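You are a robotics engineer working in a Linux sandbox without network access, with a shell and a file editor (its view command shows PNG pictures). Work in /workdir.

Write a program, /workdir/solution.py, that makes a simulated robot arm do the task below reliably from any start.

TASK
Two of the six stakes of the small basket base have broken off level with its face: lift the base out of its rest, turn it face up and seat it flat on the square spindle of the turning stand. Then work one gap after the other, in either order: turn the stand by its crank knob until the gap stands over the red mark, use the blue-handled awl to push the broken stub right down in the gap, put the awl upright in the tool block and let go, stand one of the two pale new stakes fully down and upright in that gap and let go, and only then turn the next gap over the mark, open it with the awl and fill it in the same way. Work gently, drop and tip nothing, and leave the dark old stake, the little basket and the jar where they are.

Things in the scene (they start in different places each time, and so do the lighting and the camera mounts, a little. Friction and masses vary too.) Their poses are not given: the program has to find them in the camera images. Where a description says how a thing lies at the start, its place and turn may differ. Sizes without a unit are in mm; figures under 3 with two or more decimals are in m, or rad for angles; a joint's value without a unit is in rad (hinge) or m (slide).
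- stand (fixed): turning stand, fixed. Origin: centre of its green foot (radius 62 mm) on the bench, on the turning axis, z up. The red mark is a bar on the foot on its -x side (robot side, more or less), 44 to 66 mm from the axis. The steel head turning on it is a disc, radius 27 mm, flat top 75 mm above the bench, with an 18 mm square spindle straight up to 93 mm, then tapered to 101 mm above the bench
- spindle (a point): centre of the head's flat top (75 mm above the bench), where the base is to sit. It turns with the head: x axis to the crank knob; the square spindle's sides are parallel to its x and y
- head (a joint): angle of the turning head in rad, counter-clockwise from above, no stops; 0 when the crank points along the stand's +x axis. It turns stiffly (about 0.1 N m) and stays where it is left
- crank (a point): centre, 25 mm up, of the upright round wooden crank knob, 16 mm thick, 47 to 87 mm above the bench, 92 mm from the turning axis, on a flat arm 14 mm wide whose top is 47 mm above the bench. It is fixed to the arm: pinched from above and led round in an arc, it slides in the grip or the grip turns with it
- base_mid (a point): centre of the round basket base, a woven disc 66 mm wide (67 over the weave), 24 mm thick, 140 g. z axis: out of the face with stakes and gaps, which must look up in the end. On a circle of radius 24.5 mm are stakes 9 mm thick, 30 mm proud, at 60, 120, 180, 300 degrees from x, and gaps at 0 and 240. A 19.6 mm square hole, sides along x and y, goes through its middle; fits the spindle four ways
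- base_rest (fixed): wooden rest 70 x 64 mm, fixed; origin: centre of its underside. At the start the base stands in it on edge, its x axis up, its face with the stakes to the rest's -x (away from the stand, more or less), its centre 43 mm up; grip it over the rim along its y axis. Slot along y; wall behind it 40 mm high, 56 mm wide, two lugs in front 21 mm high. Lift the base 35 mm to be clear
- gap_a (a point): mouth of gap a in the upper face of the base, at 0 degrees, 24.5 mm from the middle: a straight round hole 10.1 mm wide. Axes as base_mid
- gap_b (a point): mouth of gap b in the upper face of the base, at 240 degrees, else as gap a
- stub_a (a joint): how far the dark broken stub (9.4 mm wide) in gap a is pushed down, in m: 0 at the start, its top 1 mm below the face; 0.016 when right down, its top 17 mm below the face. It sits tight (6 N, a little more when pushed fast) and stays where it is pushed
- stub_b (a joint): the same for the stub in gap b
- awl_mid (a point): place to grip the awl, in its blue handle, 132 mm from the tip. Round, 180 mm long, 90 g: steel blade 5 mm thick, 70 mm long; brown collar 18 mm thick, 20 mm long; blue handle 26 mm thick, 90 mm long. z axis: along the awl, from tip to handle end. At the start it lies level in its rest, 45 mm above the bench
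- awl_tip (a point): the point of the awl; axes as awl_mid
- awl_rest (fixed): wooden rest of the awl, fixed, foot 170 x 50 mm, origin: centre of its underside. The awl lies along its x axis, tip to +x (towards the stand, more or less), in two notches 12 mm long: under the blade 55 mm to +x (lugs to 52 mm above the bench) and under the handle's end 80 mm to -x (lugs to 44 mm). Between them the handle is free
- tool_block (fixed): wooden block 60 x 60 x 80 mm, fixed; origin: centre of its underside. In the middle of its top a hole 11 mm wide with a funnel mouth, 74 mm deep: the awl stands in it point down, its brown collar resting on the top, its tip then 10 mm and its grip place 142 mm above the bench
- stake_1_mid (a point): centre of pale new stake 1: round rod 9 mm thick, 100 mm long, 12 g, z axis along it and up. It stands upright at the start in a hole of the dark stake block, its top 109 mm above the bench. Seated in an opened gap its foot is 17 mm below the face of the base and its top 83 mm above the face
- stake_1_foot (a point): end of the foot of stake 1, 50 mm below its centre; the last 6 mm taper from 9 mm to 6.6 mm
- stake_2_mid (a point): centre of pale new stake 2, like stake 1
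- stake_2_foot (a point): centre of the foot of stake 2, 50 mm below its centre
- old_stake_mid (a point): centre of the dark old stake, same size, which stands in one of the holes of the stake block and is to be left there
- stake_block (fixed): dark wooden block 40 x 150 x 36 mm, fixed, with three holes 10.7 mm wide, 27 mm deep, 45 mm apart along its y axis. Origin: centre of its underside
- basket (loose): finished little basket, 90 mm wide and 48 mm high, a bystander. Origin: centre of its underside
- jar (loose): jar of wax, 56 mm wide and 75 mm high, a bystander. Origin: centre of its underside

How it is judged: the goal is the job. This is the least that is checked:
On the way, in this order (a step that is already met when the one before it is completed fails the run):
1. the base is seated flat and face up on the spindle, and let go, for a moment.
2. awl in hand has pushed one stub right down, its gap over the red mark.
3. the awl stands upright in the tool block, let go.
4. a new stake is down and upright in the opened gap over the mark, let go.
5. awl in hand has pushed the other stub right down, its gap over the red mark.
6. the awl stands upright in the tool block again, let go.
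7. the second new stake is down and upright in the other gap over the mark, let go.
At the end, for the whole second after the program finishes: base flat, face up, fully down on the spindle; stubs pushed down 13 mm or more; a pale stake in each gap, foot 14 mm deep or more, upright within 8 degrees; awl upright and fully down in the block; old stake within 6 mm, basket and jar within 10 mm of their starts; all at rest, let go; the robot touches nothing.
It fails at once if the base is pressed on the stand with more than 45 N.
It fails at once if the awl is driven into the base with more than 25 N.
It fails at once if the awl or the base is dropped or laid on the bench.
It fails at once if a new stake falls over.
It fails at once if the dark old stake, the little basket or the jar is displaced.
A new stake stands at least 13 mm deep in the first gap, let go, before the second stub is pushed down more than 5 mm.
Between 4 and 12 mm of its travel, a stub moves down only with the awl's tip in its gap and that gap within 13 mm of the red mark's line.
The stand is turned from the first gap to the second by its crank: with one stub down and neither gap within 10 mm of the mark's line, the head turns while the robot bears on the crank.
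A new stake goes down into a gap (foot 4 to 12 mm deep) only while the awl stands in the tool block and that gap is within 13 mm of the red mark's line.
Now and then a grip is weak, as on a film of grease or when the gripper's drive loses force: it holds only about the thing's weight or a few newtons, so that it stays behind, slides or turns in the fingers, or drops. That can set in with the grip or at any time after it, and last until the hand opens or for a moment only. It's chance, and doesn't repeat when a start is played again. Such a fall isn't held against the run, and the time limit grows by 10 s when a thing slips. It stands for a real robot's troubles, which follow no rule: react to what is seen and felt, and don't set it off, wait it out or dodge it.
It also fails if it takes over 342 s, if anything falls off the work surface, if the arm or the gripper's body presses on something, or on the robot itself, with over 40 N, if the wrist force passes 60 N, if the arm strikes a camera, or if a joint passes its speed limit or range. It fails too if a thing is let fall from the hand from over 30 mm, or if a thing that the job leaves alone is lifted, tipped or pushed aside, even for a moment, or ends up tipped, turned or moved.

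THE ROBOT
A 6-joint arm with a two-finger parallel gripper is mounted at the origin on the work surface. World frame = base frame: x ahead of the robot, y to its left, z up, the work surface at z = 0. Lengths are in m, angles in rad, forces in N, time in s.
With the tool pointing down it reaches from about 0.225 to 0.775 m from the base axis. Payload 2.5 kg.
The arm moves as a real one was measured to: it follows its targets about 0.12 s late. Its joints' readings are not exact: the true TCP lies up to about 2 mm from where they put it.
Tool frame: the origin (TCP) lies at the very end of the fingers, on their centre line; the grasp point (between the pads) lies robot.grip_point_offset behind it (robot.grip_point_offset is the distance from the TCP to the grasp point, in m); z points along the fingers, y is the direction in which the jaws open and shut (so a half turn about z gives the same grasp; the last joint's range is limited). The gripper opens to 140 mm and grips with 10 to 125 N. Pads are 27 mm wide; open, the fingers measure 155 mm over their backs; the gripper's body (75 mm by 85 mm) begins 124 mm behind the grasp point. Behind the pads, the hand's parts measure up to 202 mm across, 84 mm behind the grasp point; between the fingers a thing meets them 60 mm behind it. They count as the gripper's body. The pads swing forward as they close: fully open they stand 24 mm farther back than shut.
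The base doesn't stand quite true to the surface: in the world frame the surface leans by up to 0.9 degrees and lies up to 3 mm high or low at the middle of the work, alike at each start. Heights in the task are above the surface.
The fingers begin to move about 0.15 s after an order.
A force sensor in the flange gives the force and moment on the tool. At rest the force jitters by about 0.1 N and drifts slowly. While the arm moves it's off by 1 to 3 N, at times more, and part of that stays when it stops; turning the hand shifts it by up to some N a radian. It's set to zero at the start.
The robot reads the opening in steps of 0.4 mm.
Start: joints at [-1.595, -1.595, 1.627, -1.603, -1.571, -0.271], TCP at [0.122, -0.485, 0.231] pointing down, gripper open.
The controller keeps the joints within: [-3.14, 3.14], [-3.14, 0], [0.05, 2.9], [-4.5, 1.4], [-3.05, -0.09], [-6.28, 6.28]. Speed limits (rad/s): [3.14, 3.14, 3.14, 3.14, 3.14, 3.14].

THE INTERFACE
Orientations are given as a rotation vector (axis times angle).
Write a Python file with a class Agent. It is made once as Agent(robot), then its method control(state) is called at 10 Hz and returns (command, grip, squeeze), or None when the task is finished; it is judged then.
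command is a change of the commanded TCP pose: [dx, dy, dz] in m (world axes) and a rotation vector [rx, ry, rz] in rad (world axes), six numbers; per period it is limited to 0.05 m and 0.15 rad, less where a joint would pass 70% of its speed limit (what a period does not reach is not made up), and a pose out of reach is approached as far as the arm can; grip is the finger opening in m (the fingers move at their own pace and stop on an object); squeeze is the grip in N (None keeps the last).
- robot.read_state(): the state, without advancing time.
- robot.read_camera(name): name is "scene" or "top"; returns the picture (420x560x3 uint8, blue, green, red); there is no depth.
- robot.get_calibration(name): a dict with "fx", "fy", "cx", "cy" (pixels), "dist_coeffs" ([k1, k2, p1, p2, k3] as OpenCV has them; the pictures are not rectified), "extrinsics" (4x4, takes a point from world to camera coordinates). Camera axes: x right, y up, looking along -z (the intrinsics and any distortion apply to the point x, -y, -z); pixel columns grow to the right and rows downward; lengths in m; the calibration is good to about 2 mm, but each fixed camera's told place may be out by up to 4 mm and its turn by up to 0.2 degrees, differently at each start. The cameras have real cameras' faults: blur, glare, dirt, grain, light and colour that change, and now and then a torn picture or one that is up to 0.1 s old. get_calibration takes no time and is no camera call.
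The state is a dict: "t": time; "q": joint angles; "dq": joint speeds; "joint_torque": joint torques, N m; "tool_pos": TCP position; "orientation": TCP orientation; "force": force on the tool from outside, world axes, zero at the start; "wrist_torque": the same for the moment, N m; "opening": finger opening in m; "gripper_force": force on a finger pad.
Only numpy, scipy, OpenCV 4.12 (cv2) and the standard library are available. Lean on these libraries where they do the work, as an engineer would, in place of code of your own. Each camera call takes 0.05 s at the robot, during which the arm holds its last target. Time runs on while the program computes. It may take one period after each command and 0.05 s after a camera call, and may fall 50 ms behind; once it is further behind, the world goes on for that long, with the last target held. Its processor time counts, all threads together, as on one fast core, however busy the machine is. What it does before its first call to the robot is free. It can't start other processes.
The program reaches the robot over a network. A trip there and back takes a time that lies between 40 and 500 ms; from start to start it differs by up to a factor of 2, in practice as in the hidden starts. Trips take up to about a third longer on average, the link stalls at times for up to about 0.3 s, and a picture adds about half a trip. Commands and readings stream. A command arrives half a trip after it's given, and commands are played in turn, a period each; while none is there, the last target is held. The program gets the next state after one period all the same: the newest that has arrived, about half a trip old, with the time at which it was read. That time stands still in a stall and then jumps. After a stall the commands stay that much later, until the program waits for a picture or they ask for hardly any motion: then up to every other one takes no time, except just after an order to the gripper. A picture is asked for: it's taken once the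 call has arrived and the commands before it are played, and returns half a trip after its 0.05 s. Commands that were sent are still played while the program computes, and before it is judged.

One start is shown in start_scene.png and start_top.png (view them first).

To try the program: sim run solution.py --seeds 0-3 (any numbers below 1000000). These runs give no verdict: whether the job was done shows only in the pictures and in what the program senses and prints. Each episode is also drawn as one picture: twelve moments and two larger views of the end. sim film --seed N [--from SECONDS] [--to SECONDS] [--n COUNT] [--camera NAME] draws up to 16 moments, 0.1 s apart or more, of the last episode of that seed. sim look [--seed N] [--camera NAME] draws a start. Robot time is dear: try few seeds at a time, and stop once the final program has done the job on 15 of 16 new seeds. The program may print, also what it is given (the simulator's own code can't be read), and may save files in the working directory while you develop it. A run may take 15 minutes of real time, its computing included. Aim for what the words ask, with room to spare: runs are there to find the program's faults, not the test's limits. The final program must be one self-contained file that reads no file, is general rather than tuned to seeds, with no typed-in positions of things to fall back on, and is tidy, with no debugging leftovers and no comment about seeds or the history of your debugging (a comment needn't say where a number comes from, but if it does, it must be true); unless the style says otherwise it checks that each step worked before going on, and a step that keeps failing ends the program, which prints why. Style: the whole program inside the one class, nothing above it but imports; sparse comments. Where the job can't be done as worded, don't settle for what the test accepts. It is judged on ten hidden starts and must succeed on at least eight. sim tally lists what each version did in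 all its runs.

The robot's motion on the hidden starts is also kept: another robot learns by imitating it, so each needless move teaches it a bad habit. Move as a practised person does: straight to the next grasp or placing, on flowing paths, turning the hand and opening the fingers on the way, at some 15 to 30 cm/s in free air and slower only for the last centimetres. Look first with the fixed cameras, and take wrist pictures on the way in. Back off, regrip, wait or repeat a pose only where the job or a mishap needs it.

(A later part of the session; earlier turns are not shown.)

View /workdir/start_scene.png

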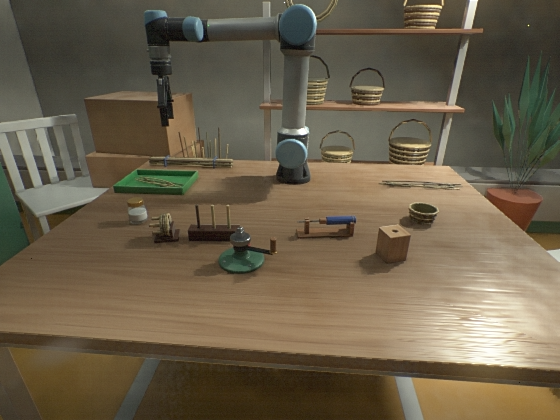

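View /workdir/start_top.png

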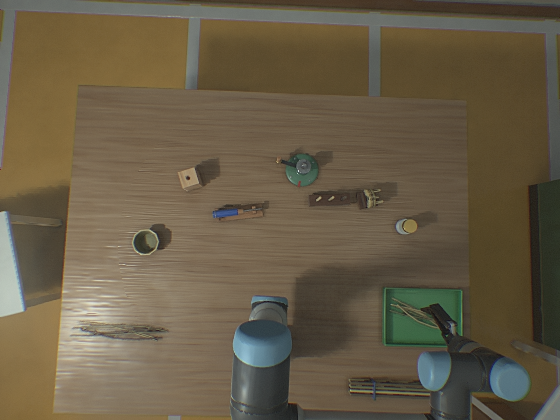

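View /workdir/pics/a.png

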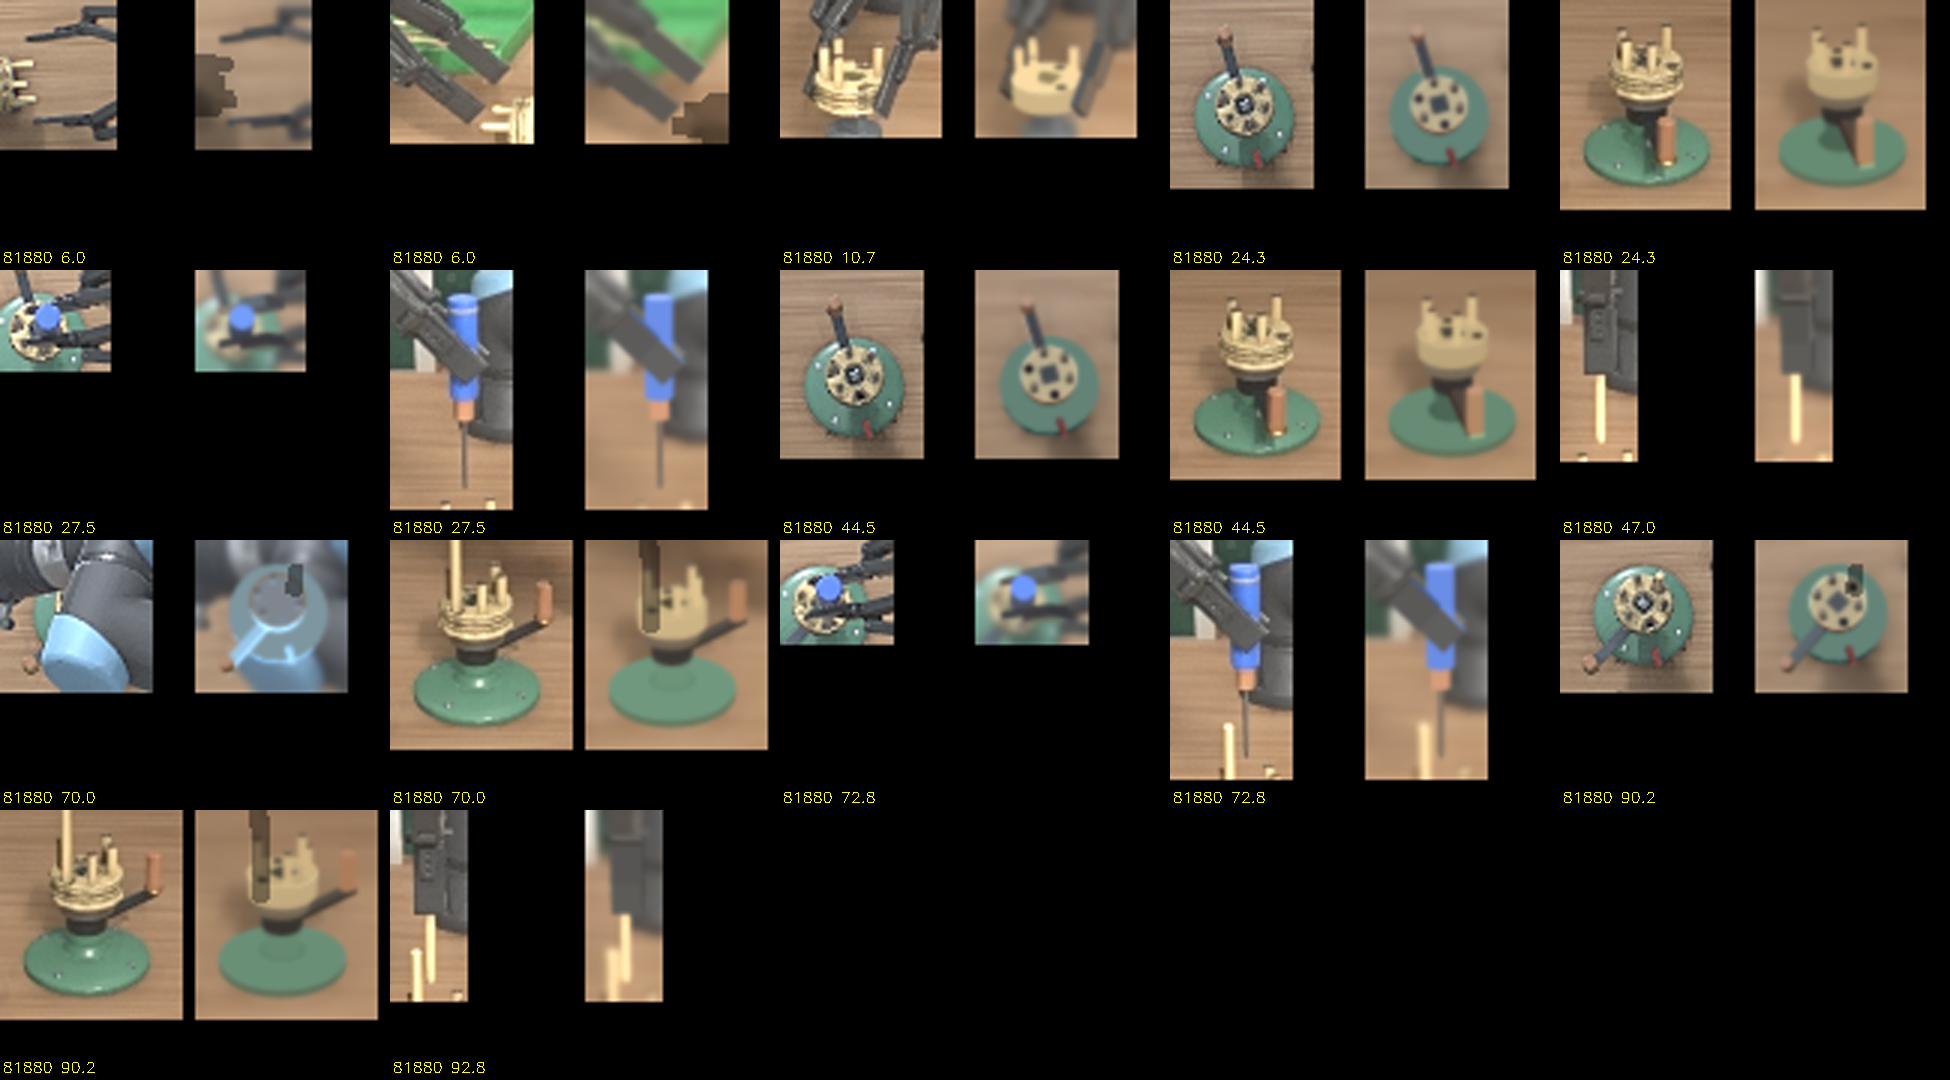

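```bash
cd /workdir; cat > dev/e2.py <<'E'

_B2=Agent
class Agent(_B2):
    def work(s):
        s.survey()
        for x,y,z,az,t,w in [(480,-380,140,90,-45,88),(380,-250,150,90,-45,88),(700,-130,150,90,-45,88),(740,60,140,90,-45,50),(560,-120,150,90,-45,26),(560,-120,150,90,0,26),(720,-130,140,0,0,26),(720,-130,140,90,0,26),(690,130,140,90,0,60),(560,330,130,90,45,48),(400,280,130,90,45,88),(450,200,150,90,-45,48),(450,200,150,90,0,48),(650,-330,150,90,0,48),(650,-330,150,90,-25,48)]:
            s.leave=np.array([0,0,10.])
            yield from s.travel(np.array([x,y,z+20,np.radians(az),np.radians(t)]),10*s.UP,w)
            s.opening=w
            yield from s.wait(4)
            s.pictures(('top','scene'))
E
cat solution.py dev/dbg.py dev/e2.py > dev/run2.py; sim run dev/run2.py --seeds 20-23
```

```text
seed 20: ran (42.68 s, 2.41 s of it while the program computed)
  peaks (forces smoothed over 0.04 s; joint_speed as a share of its limit): {'wrist_N': 2.23, 'joint_speed': 0.43}
  printed:
    /workdir/runs/r_99976.pkl
seed 21: ran (40.48 s, 2.48 s of it while the program computed)
  peaks (forces smoothed over 0.04 s; joint_speed as a share of its limit): {'wrist_N': 1.72, 'joint_speed': 0.43}
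  printed:
    /workdir/runs/r_72682.pkl
seed 22: ran (41.58 s, 2.42 s of it while the program computed)
  peaks (forces smoothed over 0.04 s; joint_speed as a share of its limit): {'wrist_N': 2.38, 'joint_speed': 0.43}
  printed:
    /workdir/runs/r_59846.pkl
seed 23: ran (43.71 s, 2.44 s of it while the program computed)
  peaks (forces smoothed over 0.04 s; joint_speed as a share of its limit): {'wrist_N': 2.51, 'joint_speed': 0.43}
  printed:
    /workdir/runs/r_7422.pkl
seed 20 drawn, picture: /workdir/pics/film_19_20.png
seed 21 drawn, picture: /workdir/pics/film_19_21.png
seed 22 drawn, picture: /workdir/pics/film_19_22.png
seed 23 drawn, picture: /workdir/pics/film_19_23.png
4 run
```

```bash
cd /workdir; cat > dev/cal.py <<'E'
import pickle,sys,numpy as np,cv2
sys.path.insert(0,'.');sys.path.insert(0,'dev')
from solution import Agent
from off import Fake
np.set_printoptions(precision=1,suppress=True,linewidth=220)
out=[];tiles=[]
for r in (99976,72682,59846,7422):
    d=pickle.load(open('runs/r_%d.pkl'%r,'rb')); a=Agent(Fake(d)); res=[]
    for i,p,v in d['snaps'][1:]:
        a.__dict__.update(v); p={n:np.float32(p[n]) for n in p}
        w=a.opening
        f=a.put(a.hand(a.goal),a.finger_parts(w)); oth=a.scenery()
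        views=[(a.cams[n],p[n],oth) for n in p if n=='scene' or a.goal[4]<0 or a.goal[1]>270]
        feats={n:a.features(p[n]) for n in p}
        T=[]; a.dbg=lambda x,y:T.append((x,y))
        x=np.zeros(3)
        if res: x=np.r_[res[0][:2],0]
        x,q=a.fit(views,lambda x:a.put(a.pose(x),f),x,[1,1,1],[20,20,20] if len(views)==2 else [20,20,.01],10)
        res.append(np.r_[x,q*10])
        if r==99976:
            for u,w in T:
                c=np.zeros((50,100,3),'u1');u=u[:50,:50];w=w[:50,:50];c[:u.shape[0],:u.shape[1]]=np.clip(u,0,255);c[:u.shape[0],50:50+u.shape[1]]=np.clip(w,0,255);tiles.append(cv2.resize(c,None,fx=4,fy=4,interpolation=cv2.INTER_CUBIC))
    out.append(res)
out=np.array(out); out[...,:2]-=np.median(out[...,:2],1,keepdims=True)
for k,(i,p,v) in enumerate(d['snaps'][1:]): print(v['goal'][:3],np.degrees(v['goal'][3:]),v['opening'],*out[:,k],'mean',out[:,k,:3].mean(0))
while len(tiles)%5: tiles.append(0*tiles[0])
cv2.imwrite('pics/a.png',np.vstack([np.hstack(tiles[i:i+5]) for i in range(0,len(tiles),5)]))
E
OMP_NUM_THREADS=1 python3 dev/cal.py
```

View /workdir/pics/a.png

```text
[ 480. -380.  160.] [ 90. -45.] 88 [0.  1.6 2.  8.9] [0.2 1.5 0.9 9. ] [0.  1.6 2.6 9. ] [0.  1.2 2.6 9.1] mean [0.  1.5 2. ]
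[ 380. -250.  170.] [ 90. -45.] 88 [0.6 1.7 2.5 8.8] [0.8 1.8 1.4 9. ] [1.2 1.2 2.6 9.1] [0.9 1.6 1.7 9. ] mean [0.8 1.6 2. ]
[ 700. -130.  170.] [ 90. -45.] 88 [-0.1  0.6  1.8  9.5] [0.  0.8 1.1 9.5] [-0.1  0.6  0.1  9.4] [0.4 0.5 1.2 9.5] mean [0.1 0.6 1. ]
[740.  60. 160.] [ 90. -45.] 50 [0.6 0.7 2.4 8.9] [ 0.5 -1.3  2.6  9.4] [ 0.3  0.8 -0.5  8.9] [ 1.3 -0.9  0.8  9.5] mean [ 0.7 -0.2  1.3]
[ 560. -120.  170.] [ 90. -45.] 26 [1.4 0.2 2.7 9.2] [0.5 0.  1.8 9.4] [ 0.4 -0.3  1.4  9.1] [2.1 0.3 1.7 9.5] mean [1.1 0.1 1.9]
[ 560. -120.  170.] [90.  0.] 26 [-4.9  0.3 -0.   9.7] [-3.4 -0.1 -0.   9.8] [-2.9  0.2  0.   9.4] [-2.8  0.  -0.   9.7] mean [-3.5  0.1 -0. ]
[ 720. -130.  160.] [0. 0.] 26 [-5.1 -0.9  0.   9.5] [-1.2 -1.6 -0.   8.8] [-9.  -2.5  0.   8.9] [-3.5 -0.4  0.   9.6] mean [-4.7 -1.4  0. ]
[ 720. -130.  160.] [90.  0.] 26 [-2.9  0.  -0.   9.6] [-4.6  0.2  0.   7. ] [19.8  6.6 -0.   6.7] [-1.6  0.2 -0.   9.5] mean [ 2.6  1.8 -0. ]
[690. 130. 160.] [90.  0.] 60 [-1.4 -1.  -0.   9.4] [-2.3 -2.  -0.   9.9] [-0.5 -1.8 -0.   9.9] [-1.5 -1.6 -0.   9.8] mean [-1.4 -1.6 -0. ]
[560. 330. 150.] [90. 45.] 48 [ 0.9 -0.7  3.2  9.7] [ 2.3  2.1 -0.6  9.5] [ 2.1 -0.7  2.4  9.7] [ 3.4 -2.5  2.9  9.7] mean [ 2.2 -0.4  2. ]
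[400. 280. 150.] [90. 45.] 88 [ 2.2 -0.1  3.   9.5] [ 2.2 -1.3  2.6  9.5] [ 4.2 -1.1  4.3  9.5] [ 4.  -2.3  3.2  9.4] mean [ 3.1 -1.2  3.3]
[450. 200. 170.] [ 90. -45.] 48 [ 0.8 -0.1  1.6  9.1] [ 1.6 -0.8  1.8  9.3] [ 1.3 -0.2  1.7  9.3] [ 2.9 -1.1  1.2  9.3] mean [ 1.6 -0.5  1.6]
[450. 200. 170.] [90.  0.] 48 [-3.7 -0.9  0.   9.9] [-2.2 -1.9  0.   9.9] [-3.5 -0.9 -0.   9.9] [-1.1 -2.2 -0.   9.9] mean [-2.6 -1.5 -0. ]
[ 650. -330.  170.] [90.  0.] 48 [-5.7 -1.4  0.   9.3] [-1.7  0.9  0.   9.8] [-3.6  0.  -0.   9.1] [-3.   0.5 -0.   9.4] mean [-3.5  0.  -0. ]
[ 650. -330.  170.] [ 90. -25.] 48 [1.3 1.8 1.8 9.1] [-0.3  1.5  1.   9.4] [-0.7  0.2  1.4  9. ] [-0.8  0.7  0.7  9.1] mean [-0.1  1.   1.2]
```

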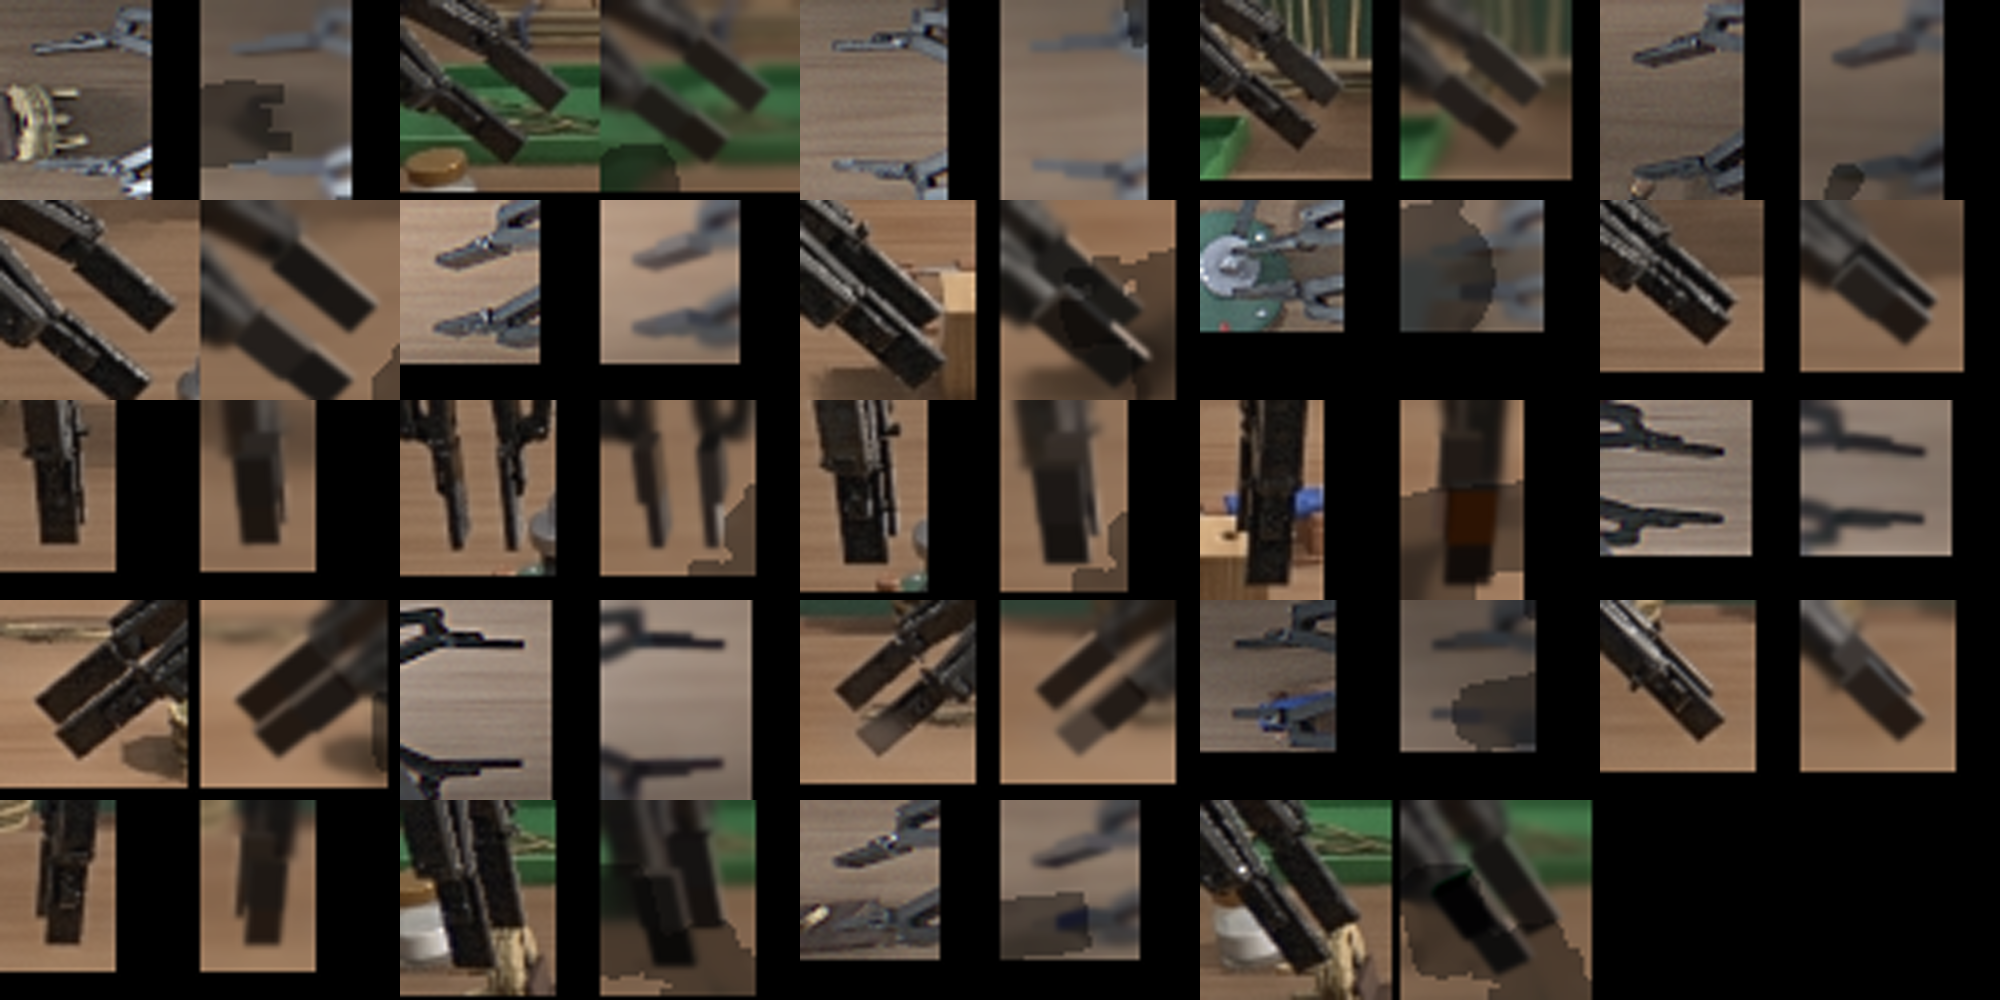

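```bash
cd /workdir; cat > dev/cal2.py <<'E'
import pickle,sys,numpy as np,cv2
sys.path.insert(0,'.');sys.path.insert(0,'dev')
from solution import Agent
from off import Fake
np.set_printoptions(precision=2,suppress=True,linewidth=220)
def fingers(s,width,D):
    dz,hw,t,dw,l1,t2=D
    end,h=s.tip[2,3]-s.setback(width),width/2+dw
    return [s.box(paint+side,(-hw,hw),sorted((k*h,k*(h+thick))),(end-z[0],end-z[1]),(0,k*(h+4),-z[1]/30)) for k,side in((1,'_a'),(-1,'_b')) for paint,thick,z in(('pad',t,(l1,dz)),('back',t2,(65,l1)))]
D=np.array([1.5,13.5,7.5,0,30,12.])
runs=[pickle.load(open('runs/r_%d.pkl'%r,'rb')) for r in (99976,72682,59846,7422)]
for it in range(3):
  DD=[];obs=[]
  for ri,d in enumerate(runs):
    a=Agent(Fake(d)); x0=None
    for i,p,v in d['snaps'][1:]:
        a.__dict__.update(v); p={n:np.float32(p[n]) for n in p}; w=a.opening; H=a.hand(a.goal); oth=[q for q in a.scenery()]
        views=[(a.cams[n],p[n],oth) for n in p if n=='scene' or a.goal[4]<0 or a.goal[1]>270]
        x,q=a.fit(views,lambda x:a.put(a.pose(x)@H,fingers(a,w,D)),np.zeros(3) if x0 is None else x0,[1,1,1],[20,20,20] if len(views)==2 else [.01,20,20],10 if x0 is None else 6)
        if x0 is None: x0=x
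        if q<.85: continue
        obs.append((ri,a.goal.copy(),w,x,len(views)))
        if it<2:
            z,q=a.fit(views,lambda z:a.put(a.pose(z[:3])@H,fingers(a,w,z[3:])),np.r_[x,D],[1]*9,[5,5,5,.01,2,2,2,3,2],4); DD.append(z[3:])
  if it<2: D=np.median(DD,0); print(D)
A=[];b=[];ix=[]
for k,(ri,g,w,x,nv) in enumerate(obs):
    zt=a.hand(g)[:3,2]; p=g[:3]-(550,0,0)
    M=np.zeros((3,8+6)); M[0,2*ri]=M[1,2*ri+1]=1
    M[:,8]=np.array([-p[1],p[0],0])/1000; M[:,9]=np.array([p[0],p[1],0])/1000; M[2,10]=1; M[:,11]=zt; M[2,12]=p[0]/1000; M[2,13]=p[1]/1000
    if nv==2: A+=list(M); b+=list(x); ix+=[k]*3
    else:
        e=np.array([1430,30,545])-g[:3]; e/=np.linalg.norm(e); u=np.cross([0,0,1],e); u/=np.linalg.norm(u); vv=np.cross(e,u)
        A+=[u@M,vv@M]; b+=[u@x,vv@x]; ix+=[k]*2
A=np.array(A);b=np.array(b);w=np.ones(len(b))
for _ in range(10): s=np.linalg.lstsq(A*w[:,None],b*w,rcond=None)[0]; r=b-A@s; w=1/np.sqrt(1+(r/.7)**2)
print('seed',s[:8],'yaw mrad, scale, z, along tool, slope x, slope y',s[8:],'rms',np.median(abs(r))*1.48)
ix=np.array(ix); G={}
for k,o in enumerate(obs): G.setdefault(tuple(np.r_[o[1][:2],np.degrees(o[1][3:]),o[2]].round().tolist()),[]).append(r[ix==k])
for k in G: print(k,np.mean(G[k],0),np.std(G[k],0))
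E
OMP_NUM_THREADS=1 python3 dev/cal2.py
```

```text
[ 1.5  12.84  7.62  0.1  32.45 10.03]
[ 1.5  12.79  7.27  0.24 34.37  9.16]
seed [-0.62 -2.96  1.13  1.24 -2.58  0.64 -0.32 -0.8 ] yaw mrad, scale, z, along tool, slope x, slope y [-3.06 -3.69  1.48  1.31 -1.2   0.17] rms 0.5514258125791655
(480.0, -380.0, 90.0, -45.0, 88.0) [ 0.25 -0.05  0.11] [0.37 0.23 0.84]
(380.0, -250.0, 90.0, -45.0, 88.0) [-0.44 -0.06 -0.18] [0.42 0.26 0.59]
(700.0, -130.0, 90.0, -45.0, 88.0) [ 0.25  0.4  -0.31] [0.25 0.14 0.42]
(740.0, 60.0, 90.0, -45.0, 50.0) [0.19 0.24 0.25] [0.1  0.26 0.5 ]
(560.0, -120.0, 90.0, -45.0, 26.0) [-0.14 -0.06  0.17] [0.7  0.19 0.52]
(560.0, -120.0, 90.0, 0.0, 26.0) [-0.03  0.3 ] [0.22 0.32]
(720.0, -130.0, 0.0, 0.0, 26.0) [-0.62  0.62] [0.5  0.76]
(720.0, -130.0, 90.0, 0.0, 26.0) [0.39 0.  ] [0.3  0.23]
(690.0, 130.0, 90.0, 0.0, 60.0) [-0.79 -0.33] [0.07 0.34]
(560.0, 330.0, 90.0, 45.0, 48.0) [0.45 0.47 0.3 ] [0.69 1.02 0.84]
(400.0, 280.0, 90.0, 45.0, 88.0) [-0.26  0.16  0.19] [0.87 0.4  0.5 ]
(450.0, 200.0, 90.0, -45.0, 48.0) [-0.36 -0.09 -0.37] [0.37 0.27 0.26]
(450.0, 200.0, 90.0, 0.0, 48.0) [-1.25  0.01] [0.23 0.33]
(650.0, -330.0, 90.0, 0.0, 48.0) [ 0.46 -0.11] [0.36 0.53]
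(650.0, -330.0, 90.0, -25.0, 48.0) [ 0.19 -0.   -0.05] [0.69 0.27 0.59]
```

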